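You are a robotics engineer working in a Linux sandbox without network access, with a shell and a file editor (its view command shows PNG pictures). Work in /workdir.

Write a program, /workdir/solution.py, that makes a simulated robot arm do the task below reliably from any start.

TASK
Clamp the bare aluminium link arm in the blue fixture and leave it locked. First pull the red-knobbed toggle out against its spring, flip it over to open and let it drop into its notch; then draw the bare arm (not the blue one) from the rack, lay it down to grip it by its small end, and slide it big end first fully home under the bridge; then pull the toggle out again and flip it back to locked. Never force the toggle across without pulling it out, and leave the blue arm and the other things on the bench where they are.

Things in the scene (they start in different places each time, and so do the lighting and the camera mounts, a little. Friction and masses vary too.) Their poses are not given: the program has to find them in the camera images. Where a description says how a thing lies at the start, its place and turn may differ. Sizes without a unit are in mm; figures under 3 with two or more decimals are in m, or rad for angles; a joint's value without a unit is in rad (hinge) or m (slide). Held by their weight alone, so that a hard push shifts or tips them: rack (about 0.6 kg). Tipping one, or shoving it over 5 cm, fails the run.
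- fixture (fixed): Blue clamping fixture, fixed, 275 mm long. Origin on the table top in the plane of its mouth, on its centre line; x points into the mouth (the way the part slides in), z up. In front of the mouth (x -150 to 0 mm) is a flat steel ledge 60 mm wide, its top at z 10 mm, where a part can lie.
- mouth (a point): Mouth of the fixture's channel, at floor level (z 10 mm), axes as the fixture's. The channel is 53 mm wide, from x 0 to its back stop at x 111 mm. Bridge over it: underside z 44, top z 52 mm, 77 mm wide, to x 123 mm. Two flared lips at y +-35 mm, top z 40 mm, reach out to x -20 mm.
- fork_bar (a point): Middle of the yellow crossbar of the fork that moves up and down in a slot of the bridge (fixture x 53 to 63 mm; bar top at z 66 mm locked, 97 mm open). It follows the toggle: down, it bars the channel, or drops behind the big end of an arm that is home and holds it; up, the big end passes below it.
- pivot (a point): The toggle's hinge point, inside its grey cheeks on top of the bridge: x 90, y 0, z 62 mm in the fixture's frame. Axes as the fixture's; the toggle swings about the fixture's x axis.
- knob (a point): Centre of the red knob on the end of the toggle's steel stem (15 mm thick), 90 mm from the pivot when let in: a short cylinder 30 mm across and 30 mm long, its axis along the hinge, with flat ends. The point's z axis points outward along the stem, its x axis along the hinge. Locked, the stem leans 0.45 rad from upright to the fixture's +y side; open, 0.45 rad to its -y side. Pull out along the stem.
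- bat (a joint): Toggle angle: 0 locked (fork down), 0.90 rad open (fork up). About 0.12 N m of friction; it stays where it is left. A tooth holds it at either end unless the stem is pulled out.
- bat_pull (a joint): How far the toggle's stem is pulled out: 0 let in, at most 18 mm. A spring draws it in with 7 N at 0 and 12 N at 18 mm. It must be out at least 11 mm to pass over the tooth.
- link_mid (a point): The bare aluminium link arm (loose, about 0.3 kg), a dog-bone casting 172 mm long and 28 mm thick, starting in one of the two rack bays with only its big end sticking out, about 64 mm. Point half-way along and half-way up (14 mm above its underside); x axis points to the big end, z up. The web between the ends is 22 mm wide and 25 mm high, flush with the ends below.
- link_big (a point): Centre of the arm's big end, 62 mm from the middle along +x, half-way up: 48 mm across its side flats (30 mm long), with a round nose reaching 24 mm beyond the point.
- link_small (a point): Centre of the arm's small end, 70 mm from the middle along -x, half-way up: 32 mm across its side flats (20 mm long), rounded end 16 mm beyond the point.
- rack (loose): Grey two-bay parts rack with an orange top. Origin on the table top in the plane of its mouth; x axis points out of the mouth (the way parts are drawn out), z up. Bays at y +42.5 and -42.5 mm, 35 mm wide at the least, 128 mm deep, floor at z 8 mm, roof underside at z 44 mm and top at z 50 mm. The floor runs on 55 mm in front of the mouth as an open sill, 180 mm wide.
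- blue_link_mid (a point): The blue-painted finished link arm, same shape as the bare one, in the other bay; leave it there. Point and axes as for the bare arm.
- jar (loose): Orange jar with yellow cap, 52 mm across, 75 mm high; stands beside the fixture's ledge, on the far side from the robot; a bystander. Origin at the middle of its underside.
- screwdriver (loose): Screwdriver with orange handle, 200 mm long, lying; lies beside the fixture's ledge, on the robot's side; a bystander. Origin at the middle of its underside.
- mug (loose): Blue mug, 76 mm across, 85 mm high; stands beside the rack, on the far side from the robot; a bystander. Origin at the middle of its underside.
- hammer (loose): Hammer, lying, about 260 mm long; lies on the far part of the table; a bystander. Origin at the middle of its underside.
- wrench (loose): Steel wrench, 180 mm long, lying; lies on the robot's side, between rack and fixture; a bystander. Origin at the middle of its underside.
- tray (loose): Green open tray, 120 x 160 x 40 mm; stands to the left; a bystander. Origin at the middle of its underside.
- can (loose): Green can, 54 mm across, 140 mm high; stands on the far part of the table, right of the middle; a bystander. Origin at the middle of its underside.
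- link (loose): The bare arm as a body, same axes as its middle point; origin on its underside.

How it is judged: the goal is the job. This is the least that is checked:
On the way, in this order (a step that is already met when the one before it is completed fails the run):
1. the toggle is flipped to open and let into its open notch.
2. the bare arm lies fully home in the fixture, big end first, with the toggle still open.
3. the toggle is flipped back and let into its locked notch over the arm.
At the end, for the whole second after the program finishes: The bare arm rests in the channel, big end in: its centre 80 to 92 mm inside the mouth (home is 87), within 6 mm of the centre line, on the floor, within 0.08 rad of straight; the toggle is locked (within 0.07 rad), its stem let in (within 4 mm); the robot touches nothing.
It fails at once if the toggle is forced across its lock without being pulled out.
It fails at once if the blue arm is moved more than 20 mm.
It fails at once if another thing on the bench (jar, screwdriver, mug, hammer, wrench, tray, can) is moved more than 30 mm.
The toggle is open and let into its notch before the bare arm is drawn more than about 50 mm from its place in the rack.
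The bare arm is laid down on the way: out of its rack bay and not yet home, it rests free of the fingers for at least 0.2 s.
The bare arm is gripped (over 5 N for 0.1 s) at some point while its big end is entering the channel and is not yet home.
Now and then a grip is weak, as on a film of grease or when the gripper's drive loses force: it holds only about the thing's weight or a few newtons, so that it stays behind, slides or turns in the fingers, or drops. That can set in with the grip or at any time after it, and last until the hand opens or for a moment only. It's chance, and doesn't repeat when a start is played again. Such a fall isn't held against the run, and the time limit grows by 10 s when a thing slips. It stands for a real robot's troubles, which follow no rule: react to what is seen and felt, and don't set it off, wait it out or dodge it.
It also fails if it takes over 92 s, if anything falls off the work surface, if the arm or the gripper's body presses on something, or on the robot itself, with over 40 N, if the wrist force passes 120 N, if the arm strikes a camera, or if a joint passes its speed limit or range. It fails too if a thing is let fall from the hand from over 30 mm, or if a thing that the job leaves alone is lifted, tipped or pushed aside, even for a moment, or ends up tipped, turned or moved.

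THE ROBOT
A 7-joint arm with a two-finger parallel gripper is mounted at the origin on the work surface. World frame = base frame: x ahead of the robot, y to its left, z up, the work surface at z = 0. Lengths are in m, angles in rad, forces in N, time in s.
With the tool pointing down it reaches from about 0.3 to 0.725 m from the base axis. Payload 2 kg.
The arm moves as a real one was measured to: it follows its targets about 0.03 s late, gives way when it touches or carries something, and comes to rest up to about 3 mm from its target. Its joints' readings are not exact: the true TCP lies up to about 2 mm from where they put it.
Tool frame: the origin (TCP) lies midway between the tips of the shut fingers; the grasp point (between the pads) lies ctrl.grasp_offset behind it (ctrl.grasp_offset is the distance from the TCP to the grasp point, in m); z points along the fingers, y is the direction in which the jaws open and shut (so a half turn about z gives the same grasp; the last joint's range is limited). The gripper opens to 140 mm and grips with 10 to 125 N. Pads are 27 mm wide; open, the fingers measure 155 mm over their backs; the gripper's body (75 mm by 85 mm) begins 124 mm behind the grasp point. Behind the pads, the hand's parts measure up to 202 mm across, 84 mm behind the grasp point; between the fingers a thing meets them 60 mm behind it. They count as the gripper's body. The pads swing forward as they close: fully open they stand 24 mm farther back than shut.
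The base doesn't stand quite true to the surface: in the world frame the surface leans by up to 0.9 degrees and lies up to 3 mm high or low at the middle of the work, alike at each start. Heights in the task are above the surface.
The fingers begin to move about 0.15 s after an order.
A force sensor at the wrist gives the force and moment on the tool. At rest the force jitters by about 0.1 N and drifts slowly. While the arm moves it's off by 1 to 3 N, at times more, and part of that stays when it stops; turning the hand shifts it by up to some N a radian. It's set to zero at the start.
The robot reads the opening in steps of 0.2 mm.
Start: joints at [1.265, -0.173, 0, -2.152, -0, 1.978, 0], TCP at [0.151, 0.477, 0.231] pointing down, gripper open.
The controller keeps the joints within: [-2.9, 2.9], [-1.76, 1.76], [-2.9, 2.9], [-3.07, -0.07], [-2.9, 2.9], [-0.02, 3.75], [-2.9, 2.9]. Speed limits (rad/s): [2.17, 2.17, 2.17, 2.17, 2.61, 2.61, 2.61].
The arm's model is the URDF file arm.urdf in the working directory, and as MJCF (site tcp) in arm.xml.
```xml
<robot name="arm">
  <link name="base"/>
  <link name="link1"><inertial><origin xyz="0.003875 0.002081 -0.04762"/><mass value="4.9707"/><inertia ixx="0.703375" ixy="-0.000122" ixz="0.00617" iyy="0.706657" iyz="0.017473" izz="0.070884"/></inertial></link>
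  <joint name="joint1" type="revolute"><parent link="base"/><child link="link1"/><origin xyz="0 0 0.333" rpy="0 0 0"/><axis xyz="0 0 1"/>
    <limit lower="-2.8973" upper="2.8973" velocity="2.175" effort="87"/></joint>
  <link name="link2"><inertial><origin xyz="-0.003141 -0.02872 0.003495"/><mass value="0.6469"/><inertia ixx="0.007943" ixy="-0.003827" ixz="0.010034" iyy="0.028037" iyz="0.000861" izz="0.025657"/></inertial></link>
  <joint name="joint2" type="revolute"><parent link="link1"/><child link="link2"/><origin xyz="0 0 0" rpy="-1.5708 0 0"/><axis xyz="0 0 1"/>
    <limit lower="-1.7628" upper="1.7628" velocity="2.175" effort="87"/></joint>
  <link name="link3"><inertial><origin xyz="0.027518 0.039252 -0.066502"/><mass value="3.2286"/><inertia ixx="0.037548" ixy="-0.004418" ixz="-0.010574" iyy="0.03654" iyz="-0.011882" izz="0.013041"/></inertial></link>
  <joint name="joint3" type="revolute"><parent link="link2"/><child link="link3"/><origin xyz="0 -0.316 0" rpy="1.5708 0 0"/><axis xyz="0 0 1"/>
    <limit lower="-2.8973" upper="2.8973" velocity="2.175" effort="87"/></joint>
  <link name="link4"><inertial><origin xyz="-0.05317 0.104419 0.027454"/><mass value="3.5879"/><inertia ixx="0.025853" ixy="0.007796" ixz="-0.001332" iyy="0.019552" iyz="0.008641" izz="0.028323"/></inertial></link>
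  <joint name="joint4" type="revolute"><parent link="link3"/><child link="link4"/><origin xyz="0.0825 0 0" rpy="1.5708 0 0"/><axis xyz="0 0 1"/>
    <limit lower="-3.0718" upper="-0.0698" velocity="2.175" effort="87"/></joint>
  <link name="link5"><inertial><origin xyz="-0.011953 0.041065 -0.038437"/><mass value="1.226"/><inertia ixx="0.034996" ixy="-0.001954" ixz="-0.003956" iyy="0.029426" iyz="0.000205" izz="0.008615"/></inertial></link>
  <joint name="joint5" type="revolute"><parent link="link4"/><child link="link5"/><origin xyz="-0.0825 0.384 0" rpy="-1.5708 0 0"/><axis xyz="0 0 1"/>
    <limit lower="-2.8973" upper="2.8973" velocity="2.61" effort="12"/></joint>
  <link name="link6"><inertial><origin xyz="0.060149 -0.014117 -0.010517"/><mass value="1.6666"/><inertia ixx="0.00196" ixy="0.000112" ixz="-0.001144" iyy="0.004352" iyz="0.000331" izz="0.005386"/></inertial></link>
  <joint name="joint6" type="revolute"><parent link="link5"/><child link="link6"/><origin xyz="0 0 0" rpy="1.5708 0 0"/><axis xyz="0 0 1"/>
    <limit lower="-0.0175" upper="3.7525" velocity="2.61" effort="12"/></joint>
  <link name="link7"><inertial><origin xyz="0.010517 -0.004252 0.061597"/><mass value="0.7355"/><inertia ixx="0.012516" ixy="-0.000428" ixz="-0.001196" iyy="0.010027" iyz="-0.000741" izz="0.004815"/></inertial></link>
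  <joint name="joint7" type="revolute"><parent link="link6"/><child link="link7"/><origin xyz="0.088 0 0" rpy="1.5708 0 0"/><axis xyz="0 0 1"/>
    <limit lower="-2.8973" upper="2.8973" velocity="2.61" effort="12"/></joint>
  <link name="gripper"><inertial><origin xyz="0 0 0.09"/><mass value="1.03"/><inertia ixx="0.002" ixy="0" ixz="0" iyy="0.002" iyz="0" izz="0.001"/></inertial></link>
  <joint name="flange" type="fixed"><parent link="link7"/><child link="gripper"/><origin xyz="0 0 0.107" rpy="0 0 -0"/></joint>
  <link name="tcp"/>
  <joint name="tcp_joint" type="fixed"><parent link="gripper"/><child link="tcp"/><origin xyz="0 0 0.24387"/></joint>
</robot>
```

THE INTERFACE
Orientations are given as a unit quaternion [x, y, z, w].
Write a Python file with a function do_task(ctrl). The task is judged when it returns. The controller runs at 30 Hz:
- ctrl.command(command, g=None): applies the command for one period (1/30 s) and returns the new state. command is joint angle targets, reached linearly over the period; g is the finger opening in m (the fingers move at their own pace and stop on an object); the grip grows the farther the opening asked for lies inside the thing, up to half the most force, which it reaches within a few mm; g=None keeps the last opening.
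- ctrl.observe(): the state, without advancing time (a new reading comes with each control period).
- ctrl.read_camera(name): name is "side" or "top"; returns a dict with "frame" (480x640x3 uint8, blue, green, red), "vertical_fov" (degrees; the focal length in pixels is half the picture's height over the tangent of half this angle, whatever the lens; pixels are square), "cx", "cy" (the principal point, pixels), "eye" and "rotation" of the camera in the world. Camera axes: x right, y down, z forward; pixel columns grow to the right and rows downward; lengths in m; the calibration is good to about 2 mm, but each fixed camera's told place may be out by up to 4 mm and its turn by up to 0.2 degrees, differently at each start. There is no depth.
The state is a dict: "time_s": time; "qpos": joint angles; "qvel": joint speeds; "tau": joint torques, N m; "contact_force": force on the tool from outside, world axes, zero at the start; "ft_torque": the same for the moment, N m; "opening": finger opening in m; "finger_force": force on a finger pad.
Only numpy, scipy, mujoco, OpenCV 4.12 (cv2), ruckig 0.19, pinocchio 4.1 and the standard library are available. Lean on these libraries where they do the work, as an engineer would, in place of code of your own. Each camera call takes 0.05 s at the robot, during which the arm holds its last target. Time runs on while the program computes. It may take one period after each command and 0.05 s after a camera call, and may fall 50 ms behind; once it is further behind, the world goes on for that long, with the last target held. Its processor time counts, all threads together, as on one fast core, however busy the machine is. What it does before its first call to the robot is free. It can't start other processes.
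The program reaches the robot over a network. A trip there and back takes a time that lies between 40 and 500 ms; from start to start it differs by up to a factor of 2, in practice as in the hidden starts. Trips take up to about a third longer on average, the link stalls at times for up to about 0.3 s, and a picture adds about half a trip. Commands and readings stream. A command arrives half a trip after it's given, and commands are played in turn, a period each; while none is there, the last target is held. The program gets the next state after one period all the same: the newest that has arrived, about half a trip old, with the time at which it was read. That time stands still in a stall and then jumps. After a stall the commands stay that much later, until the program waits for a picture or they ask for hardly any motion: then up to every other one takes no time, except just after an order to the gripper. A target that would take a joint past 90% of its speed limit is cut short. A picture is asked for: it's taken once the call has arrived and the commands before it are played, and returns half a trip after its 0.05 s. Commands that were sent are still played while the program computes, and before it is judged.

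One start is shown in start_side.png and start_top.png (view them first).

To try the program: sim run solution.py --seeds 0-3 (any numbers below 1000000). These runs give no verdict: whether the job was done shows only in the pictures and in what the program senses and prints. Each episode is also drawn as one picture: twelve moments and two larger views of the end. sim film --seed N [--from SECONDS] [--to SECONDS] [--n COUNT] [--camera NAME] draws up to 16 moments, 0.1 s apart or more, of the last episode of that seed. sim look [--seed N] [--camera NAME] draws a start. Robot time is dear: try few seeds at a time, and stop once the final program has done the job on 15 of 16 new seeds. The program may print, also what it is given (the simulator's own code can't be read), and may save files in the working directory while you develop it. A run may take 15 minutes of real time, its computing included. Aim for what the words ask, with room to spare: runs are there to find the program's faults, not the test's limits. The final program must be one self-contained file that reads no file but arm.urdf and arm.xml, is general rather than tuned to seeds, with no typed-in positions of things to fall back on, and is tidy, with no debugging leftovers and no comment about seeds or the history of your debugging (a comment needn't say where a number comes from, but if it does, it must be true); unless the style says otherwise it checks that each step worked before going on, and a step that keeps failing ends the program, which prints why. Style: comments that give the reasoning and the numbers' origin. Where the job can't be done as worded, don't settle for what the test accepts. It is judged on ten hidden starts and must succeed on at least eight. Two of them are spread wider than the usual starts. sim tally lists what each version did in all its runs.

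```bash
cd /workdir; ls -la; cat arm.xml; sim --help; nproc
```

View /workdir/start_side.png

View /workdir/start_top.png

```text
total 824
drwxr-xr-x  3 agent agent   4096 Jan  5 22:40 .
drwxr-xr-x 23 root  root    4096 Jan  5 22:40 ..
-rw-r--r--  1 agent agent   3564 Jan  1  1970 arm.urdf
-rw-r--r--  1 agent agent   2535 Jan  1  1970 arm.xml
drwxr-xr-x  2 agent agent   4096 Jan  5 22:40 pics
-rw-r--r--  1 agent agent 422817 Jan  1  1970 start_side.png
-rw-r--r--  1 agent agent 394464 Jan  1  1970 start_top.png
<mujoco model="arm">
  <compiler angle="radian" eulerseq="XYZ"/>
  <worldbody>
    <body name="link1" pos="0 0 0.333" euler="0 0 0">
      <joint name="joint1" axis="0 0 1" range="-2.8973 2.8973" armature="0.123"/>
      <inertial pos="0.003875 0.002081 -0.04762" mass="4.9707" fullinertia="0.703375 0.706657 0.070884 -0.000122 0.00617 0.017473"/>
      <body name="link2" pos="0 0 0" euler="-1.5708 0 0">
        <joint name="joint2" axis="0 0 1" range="-1.7628 1.7628" armature="0.0255"/>
        <inertial pos="-0.003141 -0.02872 0.003495" mass="0.6469" fullinertia="0.007943 0.028037 0.025657 -0.003827 0.010034 0.000861"/>
        <body name="link3" pos="0 -0.316 0" euler="1.5708 0 0">
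          <joint name="joint3" axis="0 0 1" range="-2.8973 2.8973" armature="0.111"/>
          <inertial pos="0.027518 0.039252 -0.066502" mass="3.2286" fullinertia="0.037548 0.03654 0.013041 -0.004418 -0.010574 -0.011882"/>
          <body name="link4" pos="0.0825 0 0" euler="1.5708 0 0">
            <joint name="joint4" axis="0 0 1" range="-3.0718 -0.0698" armature="0.152"/>
            <inertial pos="-0.05317 0.104419 0.027454" mass="3.5879" fullinertia="0.025853 0.019552 0.028323 0.007796 -0.001332 0.008641"/>
            <body name="link5" pos="-0.0825 0.384 0" euler="-1.5708 0 0">
              <joint name="joint5" axis="0 0 1" range="-2.8973 2.8973" armature="0.0913"/>
              <inertial pos="-0.011953 0.041065 -0.038437" mass="1.226" fullinertia="0.034996 0.029426 0.008615 -0.001954 -0.003956 0.000205"/>
              <body name="link6" pos="0 0 0" euler="1.5708 0 0">
                <joint name="joint6" axis="0 0 1" range="-0.0175 3.7525" armature="0.111"/>
                <inertial pos="0.060149 -0.014117 -0.010517" mass="1.6666" fullinertia="0.00196 0.004352 0.005386 0.000112 -0.001144 0.000331"/>
                <body name="link7" pos="0.088 0 0" euler="1.5708 0 0">
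                  <joint name="joint7" axis="0 0 1" range="-2.8973 2.8973" armature="0.0353"/>
                  <inertial pos="0.010517 -0.004252 0.061597" mass="0.7355" fullinertia="0.012516 0.010027 0.004815 -0.000428 -0.001196 -0.000741"/>
                  <body name="gripper" pos="0 0 0.107" euler="0 0 -0">
                    <inertial pos="0 0 0.090" mass="1.03" diaginertia="0.002 0.002 0.001"/>
                    <site name="tcp" pos="0 0 0.24387"/>
                  </body>
                </body>
              </body>
            </body>
          </body>
        </body>
      </body>
    </body>
  </worldbody>
</mujoco>usage: sim [-h] {run,look,film,tally} ...

positional arguments:
  {run,look,film,tally}

options:
  -h, --help            show this help message and exit
4
```

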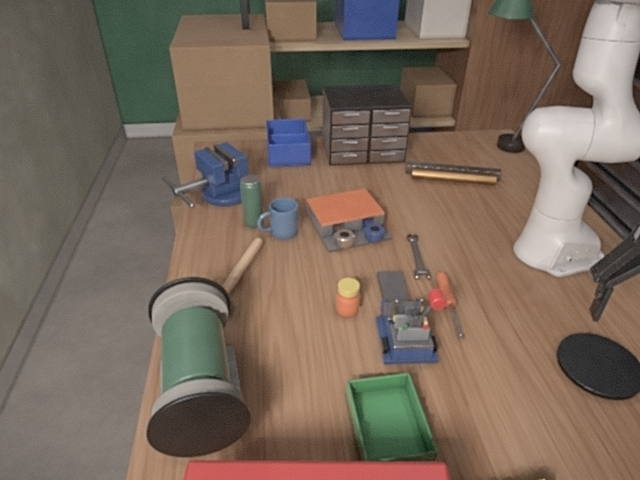

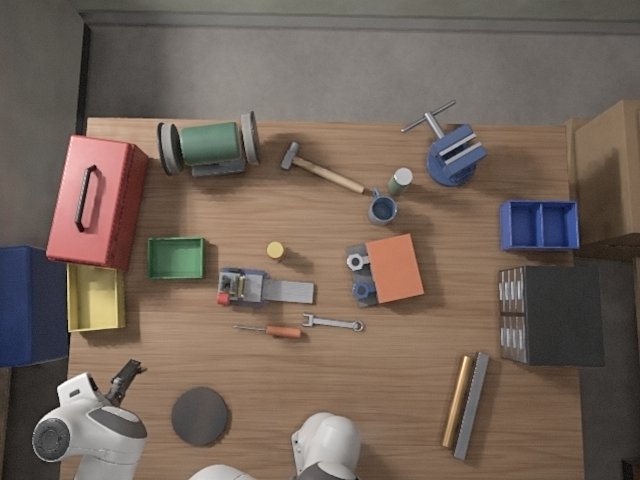

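```bash
cd /workdir; ls -la . pics; for c in run look film tally; do sim $c --help; done; sim tally; python3 -c "
import mujoco,cv2,scipy,sys;print(mujoco.__version__,scipy.__version__,sys.version)"; python3 -c "import matplotlib"
```

```text
.:
total 824
drwxr-xr-x  3 agent agent   4096 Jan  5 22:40 .
drwxr-xr-x 23 root  root    4096 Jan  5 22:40 ..
-rw-r--r--  1 agent agent   3564 Jan  1  1970 arm.urdf
-rw-r--r--  1 agent agent   2535 Jan  1  1970 arm.xml
drwxr-xr-x  2 agent agent   4096 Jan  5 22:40 pics
-rw-r--r--  1 agent agent 422817 Jan  1  1970 start_side.png
-rw-r--r--  1 agent agent 394464 Jan  1  1970 start_top.png

pics:
total 8
drwxr-xr-x 2 agent agent 4096 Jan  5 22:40 .
drwxr-xr-x 3 agent agent 4096 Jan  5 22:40 ..
usage: sim run [-h] [--seeds SEEDS] [--film] program

positional arguments:
  program

options:
  -h, --help     show this help message and exit
  --seeds SEEDS
  --film
usage: sim look [-h] [--seed SEED] [--camera CAMERA]

options:
  -h, --help       show this help message and exit
  --seed SEED
  --camera CAMERA
usage: sim film [-h] [--seed SEED] [--from START] [--to STOP] [--n N]
                [--camera CAMERA]

options:
  -h, --help       show this help message and exit
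  --seed SEED
  --from START
  --to STOP
  --n N
  --camera CAMERA
usage: sim tally [-h] [program]

positional arguments:
  program

options:
  -h, --help  show this help message and exit
no runs yet
3.10.0 1.16.1 3.13.15 (main, Aug  5 2026, 12:25:43) [GCC 15.3.0]
Traceback (most recent call last):
  File "<string>", line 1, in <module>
    import matplotlib
ModuleNotFoundError: No module named 'matplotlib'
```

```bash
cd /workdir; mkdir -p data; cat > probe.py <<'E'
import numpy as np, pickle, time, os
def do_task(ctrl):
    s=ctrl.observe(); print(s, ctrl.grasp_offset)
    out={'top':[], 'side':[]}
    for i in range(3):
        for n in out:
            out[n].append(ctrl.read_camera(n)); print(n, ctrl.observe()['time_s'])
    for n in out: print({k:v for k,v in out[n][0].items() if k!='frame'})
    key='%08x'%(abs(hash(tuple(np.ravel(out['top'][0]['eye']))))%2**32)
    print('KEY',key)
    pickle.dump(out,open('data/start_%s.pkl'%key,'wb'))
E
time sim run probe.py --seeds 0-3; sim look --seed 5; ls pics data
```

```text
seed 0: ran (2.26 s)
  peaks (forces smoothed over 0.04 s; joint_speed as a share of its limit): {'wrist_N': 0.04, 'joint_speed': 0.0}
  printed:
    {'time_s': 0.0, 'qpos': array([ 1.26497176e+00, -1.74425881e-01,  5.46698424e-05, -2.15415738e+00,
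           -4.62959534e-05,  1.97763797e+00,  5.37332613e-05]), 'qvel': array([-0.00114294, -0.00030959, -0.00095094,  0.00033892,  0.00069448,
            0.00207001,  0.00025809]), 'tau': array([ -0.10084153, -26.03082881,  -0.27112791,  24.7737974 ,
             0.63380434,   2.90031949,  -0.05006643]), 'contact_force': array([0., 0., 0.]), 'ft_torque': array([-0.00369827, -0.00239218, -0.00556279]), 'finger_force': 0.0, 'opening': 0.13995} 0.0188
    top 0.125
    side 0.2917
    top 0.45
    side 0.6083
    top 0.7667
    side 0.925
    {'vertical_fov': 48.605715256909534, 'cx': 321.90961900426873, 'cy': 232.21458928543717, 'eye': array([ 0.36161245, -0.00676669,  1.59896994]), 'rotation': array([-0.70271133,  0.70749498, -0.04897665,  0.05699938])}
    {'vertical_fov': 51.997682086060856, 'cx': 323.80529164759855, 'cy': 236.06876773612524, 'eye': array([0.70801578, 0.91346869, 0.79801167]), 'rotation': array([ 0.04881627,  0.89427937, -0.44356814, -0.03359597])}
    KEY bc1cdfed
seed 1: ran (2.16 s)
  peaks (forces smoothed over 0.04 s; joint_speed as a share of its limit): {'wrist_N': 0.04, 'joint_speed': 0.0}
  printed:
    {'time_s': 0.0, 'qpos': array([ 1.26500616e+00, -1.74394351e-01,  6.68985063e-06, -2.15419162e+00,
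           -3.65771334e-05,  1.97772897e+00, -1.42695464e-05]), 'qvel': array([-0.0009721 ,  0.0001243 ,  0.00127806,  0.00134963,  0.00084114,
            0.00118319,  0.0005928 ]), 'tau': array([ -0.09735263, -26.00486808,  -0.25864764,  24.80470076,
             0.65692983,   2.91029023,  -0.05047291]), 'contact_force': array([0., 0., 0.]), 'ft_torque': array([ 0.00548942, -0.01255953,  0.00371587]), 'finger_force': 0.0, 'opening': 0.13995} 0.0188
    top 0.1083
    side 0.25
    top 0.3917
    side 0.55
    top 0.6917
    side 0.825
    {'vertical_fov': 48.605715256909534, 'cx': 321.90961900426873, 'cy': 232.21458928543717, 'eye': array([0.34657249, 0.00275843, 1.62173693]), 'rotation': array([-0.69737769,  0.71240563, -0.04989185,  0.0604432 ])}
    {'vertical_fov': 51.997682086060856, 'cx': 323.80529164759855, 'cy': 236.06876773612524, 'eye': array([0.70752197, 0.9278217 , 0.81237555]), 'rotation': array([ 0.06961204,  0.89485357, -0.44020145, -0.02477779])}
    KEY 34e7fefb
seed 2: ran (1.98 s)
  peaks (forces smoothed over 0.04 s; joint_speed as a share of its limit): {'wrist_N': 0.04, 'joint_speed': 0.0}
  printed:
    {'time_s': 0.0, 'qpos': array([ 1.26505247e+00, -1.74393174e-01,  2.88173681e-05, -2.15416059e+00,
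           -7.40082943e-05,  1.97775658e+00,  8.65892687e-06]), 'qvel': array([ 0.00075367,  0.00059044,  0.00071679, -0.00051281,  0.00069691,
            0.00058706,  0.00023166]), 'tau': array([ -0.10130987, -26.02869708,  -0.29744801,  24.77351423,
             0.64091656,   2.90208141,  -0.07814707]), 'contact_force': array([0., 0., 0.]), 'ft_torque': array([ 0.00138249,  0.00721254, -0.00392822]), 'finger_force': 0.0, 'opening': 0.13995} 0.0188
    top 0.1
    side 0.2083
    top 0.325
    side 0.4417
    top 0.5583
    side 0.6667
    {'vertical_fov': 48.605715256909534, 'cx': 321.90961900426873, 'cy': 232.21458928543717, 'eye': array([0.35624754, 0.02062909, 1.62504546]), 'rotation': array([ 0.7104607 , -0.69955994,  0.05672763, -0.0514147 ])}
    {'vertical_fov': 51.997682086060856, 'cx': 323.80529164759855, 'cy': 236.06876773612524, 'eye': array([0.70323504, 0.93024498, 0.83381003]), 'rotation': array([ 0.04596357,  0.89789017, -0.43709365, -0.02509442])}
    KEY 4962c11c
seed 3: ran (1.97 s)
  peaks (forces smoothed over 0.04 s; joint_speed as a share of its limit): {'wrist_N': 0.04, 'joint_speed': 0.0}
  printed:
    {'time_s': 0.0, 'qpos': array([ 1.26501910e+00, -1.74399364e-01, -5.54554095e-06, -2.15416450e+00,
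            9.72753771e-06,  1.97771085e+00,  1.95076128e-05]), 'qvel': array([ 1.43821869e-04,  8.21019457e-04, -2.13919437e-04, -2.40793806e-04,
            1.30886801e-04, -4.14488629e-04,  7.93037322e-05]), 'tau': array([ -0.07495296, -26.01761095,  -0.2838942 ,  24.74980552,
             0.64024162,   2.91714967,  -0.04505479]), 'contact_force': array([0., 0., 0.]), 'ft_torque': array([-0.00365345, -0.00507895, -0.0077666 ]), 'finger_force': 0.0, 'opening': 0.13995} 0.0188
    top 0.0917
    side 0.2083
    top 0.3167
    side 0.4333
    top 0.5417
    side 0.6583
    {'vertical_fov': 48.605715256909534, 'cx': 321.90961900426873, 'cy': 232.21458928543717, 'eye': array([0.36950958, 0.00369055, 1.62616403]), 'rotation': array([ 0.71329363, -0.69776735,  0.03918075, -0.05289408])}
    {'vertical_fov': 51.997682086060856, 'cx': 323.80529164759855, 'cy': 236.06876773612524, 'eye': array([0.68760691, 0.93540722, 0.79803966]), 'rotation': array([ 0.04974216,  0.88856071, -0.45505795, -0.03013046])}
    KEY 6afdb52c
4 run
picture: /workdir/pics/look_1.png
data:
start_34e7fefb.pkl
start_4962c11c.pkl
start_6afdb52c.pkl
start_bc1cdfed.pkl

pics:
look_1.png

real	0m6.269s
user	0m0.030s
sys	0m0.004s
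```

```bash
cd /workdir; cd data; mv start_bc1cdfed.pkl s0.pkl; mv start_34e7fefb.pkl s1.pkl; mv start_4962c11c.pkl s2.pkl; mv start_6afdb52c.pkl s3.pkl; cd ..
cat > dev.py <<'E'
import numpy as np, pickle, cv2
from scipy.spatial.transform import Rotation as Ro
def load(s): return pickle.load(open(f'data/s{s}.pkl','rb'))
def proj(c,P):
    R=Ro.from_quat(c['rotation']).as_matrix(); f=240/np.tan(np.radians(c['vertical_fov'])/2)
    p=(np.asarray(P)-c['eye'])@R
    return p[...,:2]/p[...,2:]*f+[c['cx'],c['cy']]
def back(c,uv,z):
    R=Ro.from_quat(c['rotation']).as_matrix(); f=240/np.tan(np.radians(c['vertical_fov'])/2)
    d=R@np.array([(uv[0]-c['cx'])/f,(uv[1]-c['cy'])/f,1]); return c['eye']+d*(z-c['eye'][2])/d[2]
def avg(l): return np.mean([c['frame'] for c in l],0).astype(np.uint8)
def crop(im,x0,y0,x1,y1,k): return cv2.resize(im[y0:y1,x0:x1],None,fx=k,fy=k,interpolation=cv2.INTER_CUBIC)
E
python3 -c "
from dev import *
d=load(0)
cv2.imwrite('pics/a.png',crop(avg(d['top']),200,215,440,345,6))
cv2.imwrite('pics/b.png',crop(avg(d['side']),290,175,480,375,6))
cv2.imwrite('pics/c.png',np.vstack([np.hstack([load(s)[n][0]['frame'] for s in (1,2,3)]) for n in ('top','side')]))
print(np.std(d['top'][0]['frame'].astype(float)-d['top'][1]['frame']))
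"
```

View /workdir/pics/a.png

View /workdir/pics/b.png

View /workdir/pics/c.png

```text
2.203352219241018
```

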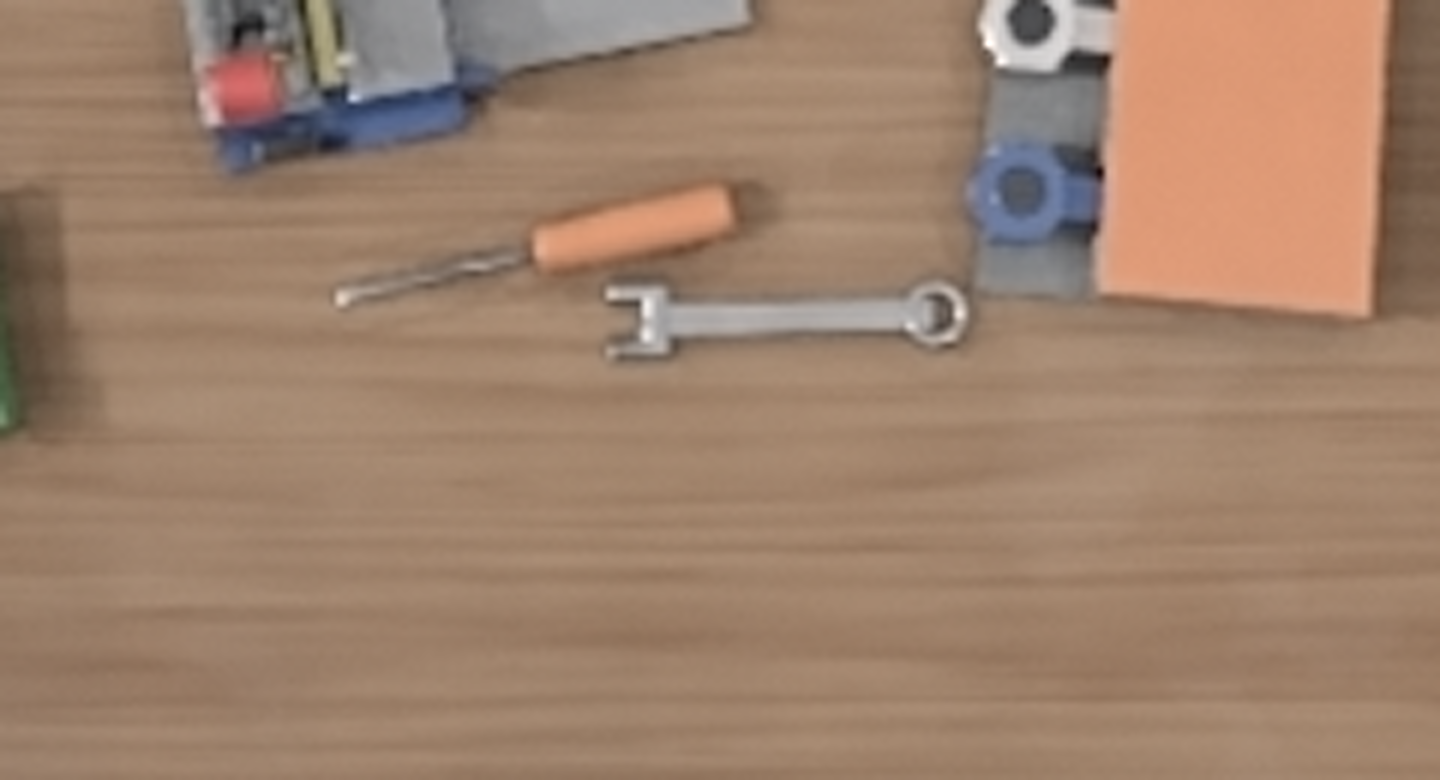

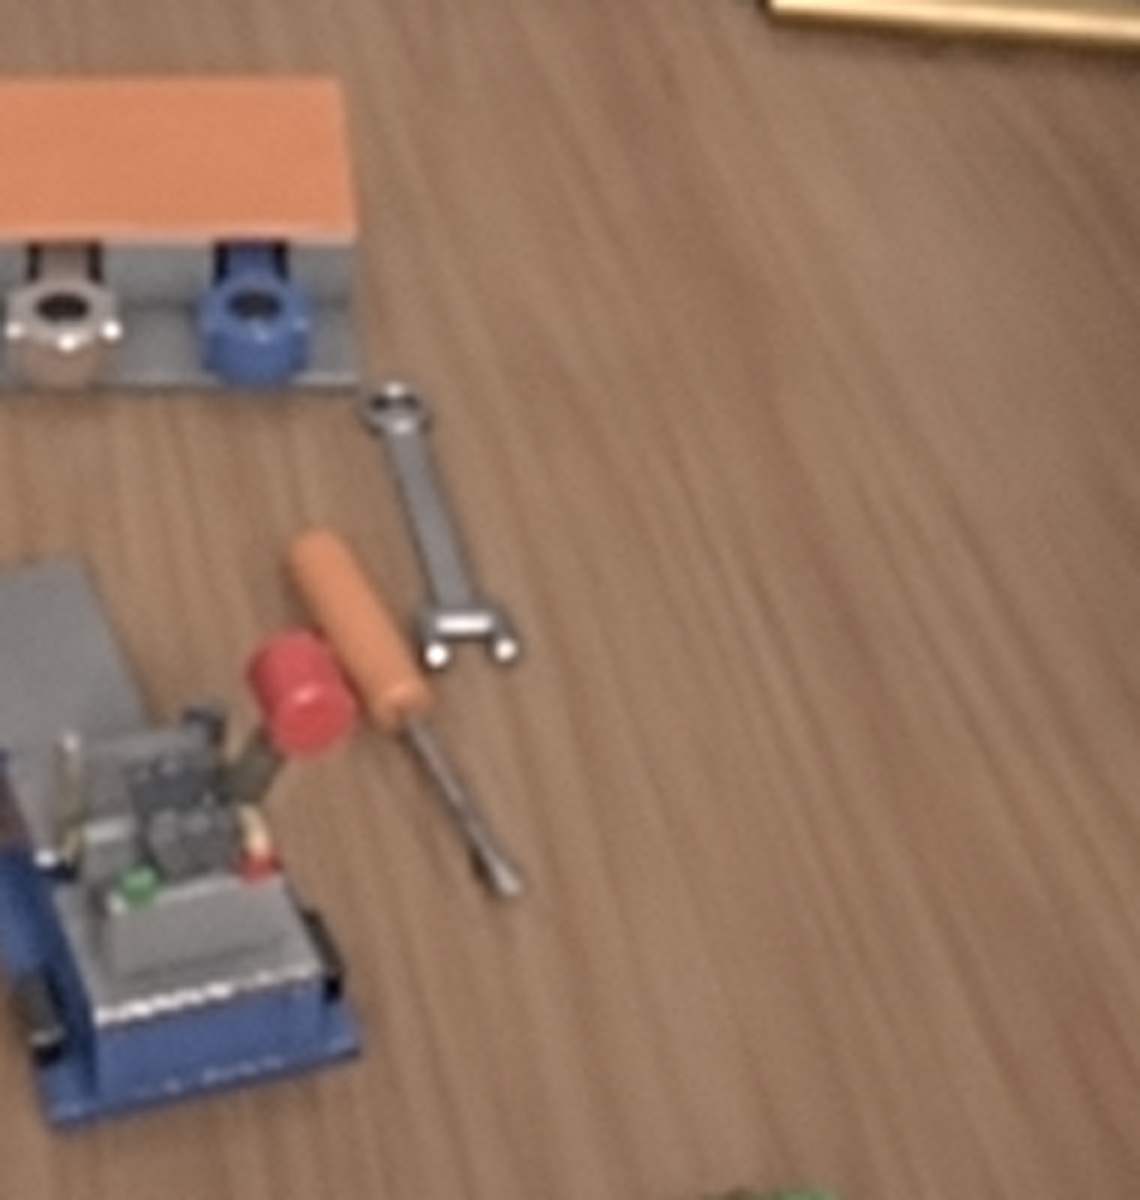

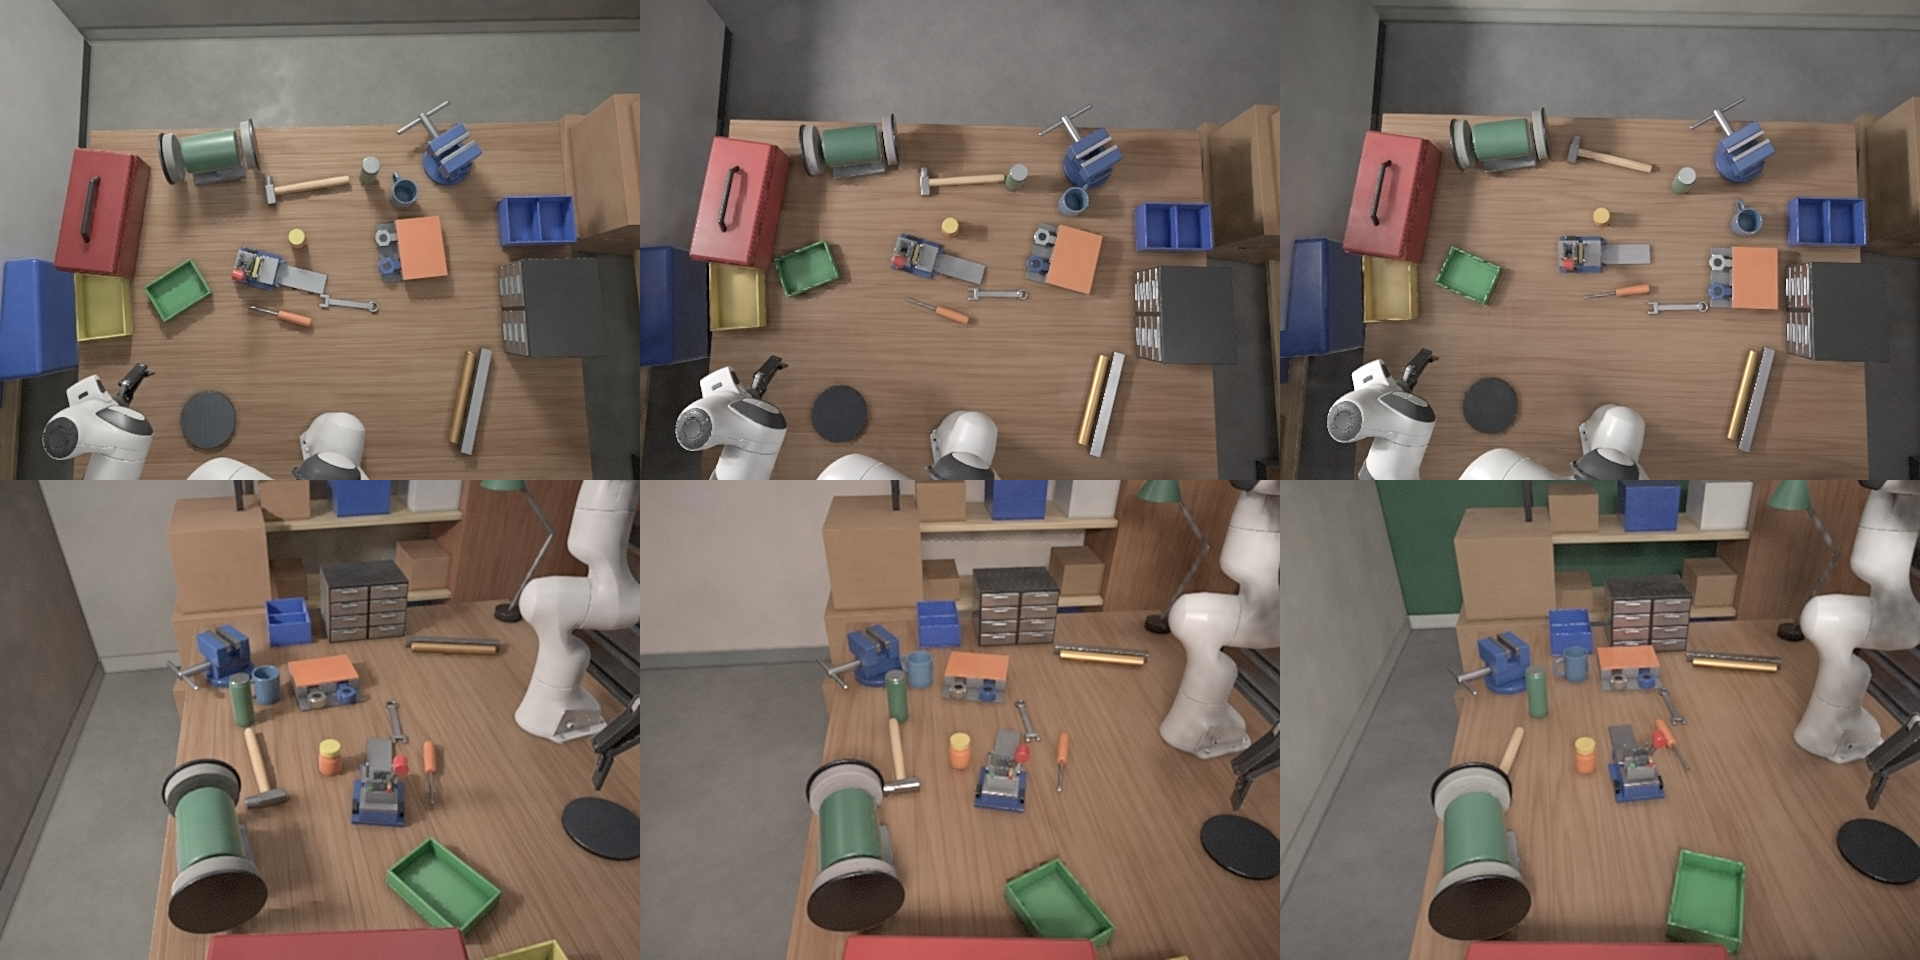

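```bash
cd /workdir; cat > rect.py <<'E'
from dev import *
def knob(d):
    A=np.zeros((3,3));b=np.zeros(3)
    for n in d:
        c=d[n][0]; im=avg(d[n]).astype(float)
        B,G,R=im.transpose(2,0,1)
        m=((R>1.75*G)&(R>120)&(B>0.8*G)).astype(np.uint8)
        k,l,st,ce=cv2.connectedComponentsWithStats(m)
        best=[(st[i,4],ce[i]) for i in range(1,k) if np.linalg.norm(back(c,ce[i],.143)[:2]-[.47,.22])<.15]
        a,uv=max(best,key=lambda t:t[0]); p=back(c,uv,.143); print(n,a,p.round(4),im[int(uv[1]),int(uv[0])])
        v=p-c['eye'];v/=np.linalg.norm(v);M=np.eye(3)-np.outer(v,v);A+=M;b+=M@p
    return np.linalg.solve(A,b)
rows=[];rows2=[]
for s in range(4):
    d=load(s);k=knob(d);print(k)
    r=[]
    for n in d:
        u=proj(d[n][0],k+[.04,-.08,-.1]).astype(int)
        r.append(crop(avg(d[n]),u[0]-60,u[1]-(35 if n=='top' else 55),u[0]+60,u[1]+(35 if n=='top' else 55),7))
    rows.append(r[0]);rows2.append(r[1])
g=lambda r:np.vstack([np.hstack(r[:2]),np.hstack(r[2:])])
cv2.imwrite('pics/a.png',g(rows));cv2.imwrite('pics/b.png',g(rows2))
E
python3 rect.py
```

View /workdir/pics/a.png

View /workdir/pics/b.png

```text
top 66 [0.5921 0.2358 0.143 ] [107. 108. 213.]
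side 261 [0.5852 0.231  0.143 ] [113. 116. 221.]
[0.58867562 0.2356244  0.14839478]
top 41 [0.4601 0.2627 0.143 ] [ 88.  90. 178.]
side 215 [0.4659 0.2499 0.143 ] [ 85.  88. 192.]
[0.46409651 0.25961891 0.15085483]
top 68 [0.5008 0.1881 0.143 ] [ 84.  85. 176.]
side 198 [0.5003 0.1908 0.143 ] [113. 116. 217.]
[0.50035098 0.18851648 0.14113203]
top 60 [0.4724 0.1299 0.143 ] [100. 101. 198.]
side 205 [0.4693 0.1272 0.143 ] [120. 122. 225.]
[0.47119325 0.13000622 0.14553395]
```

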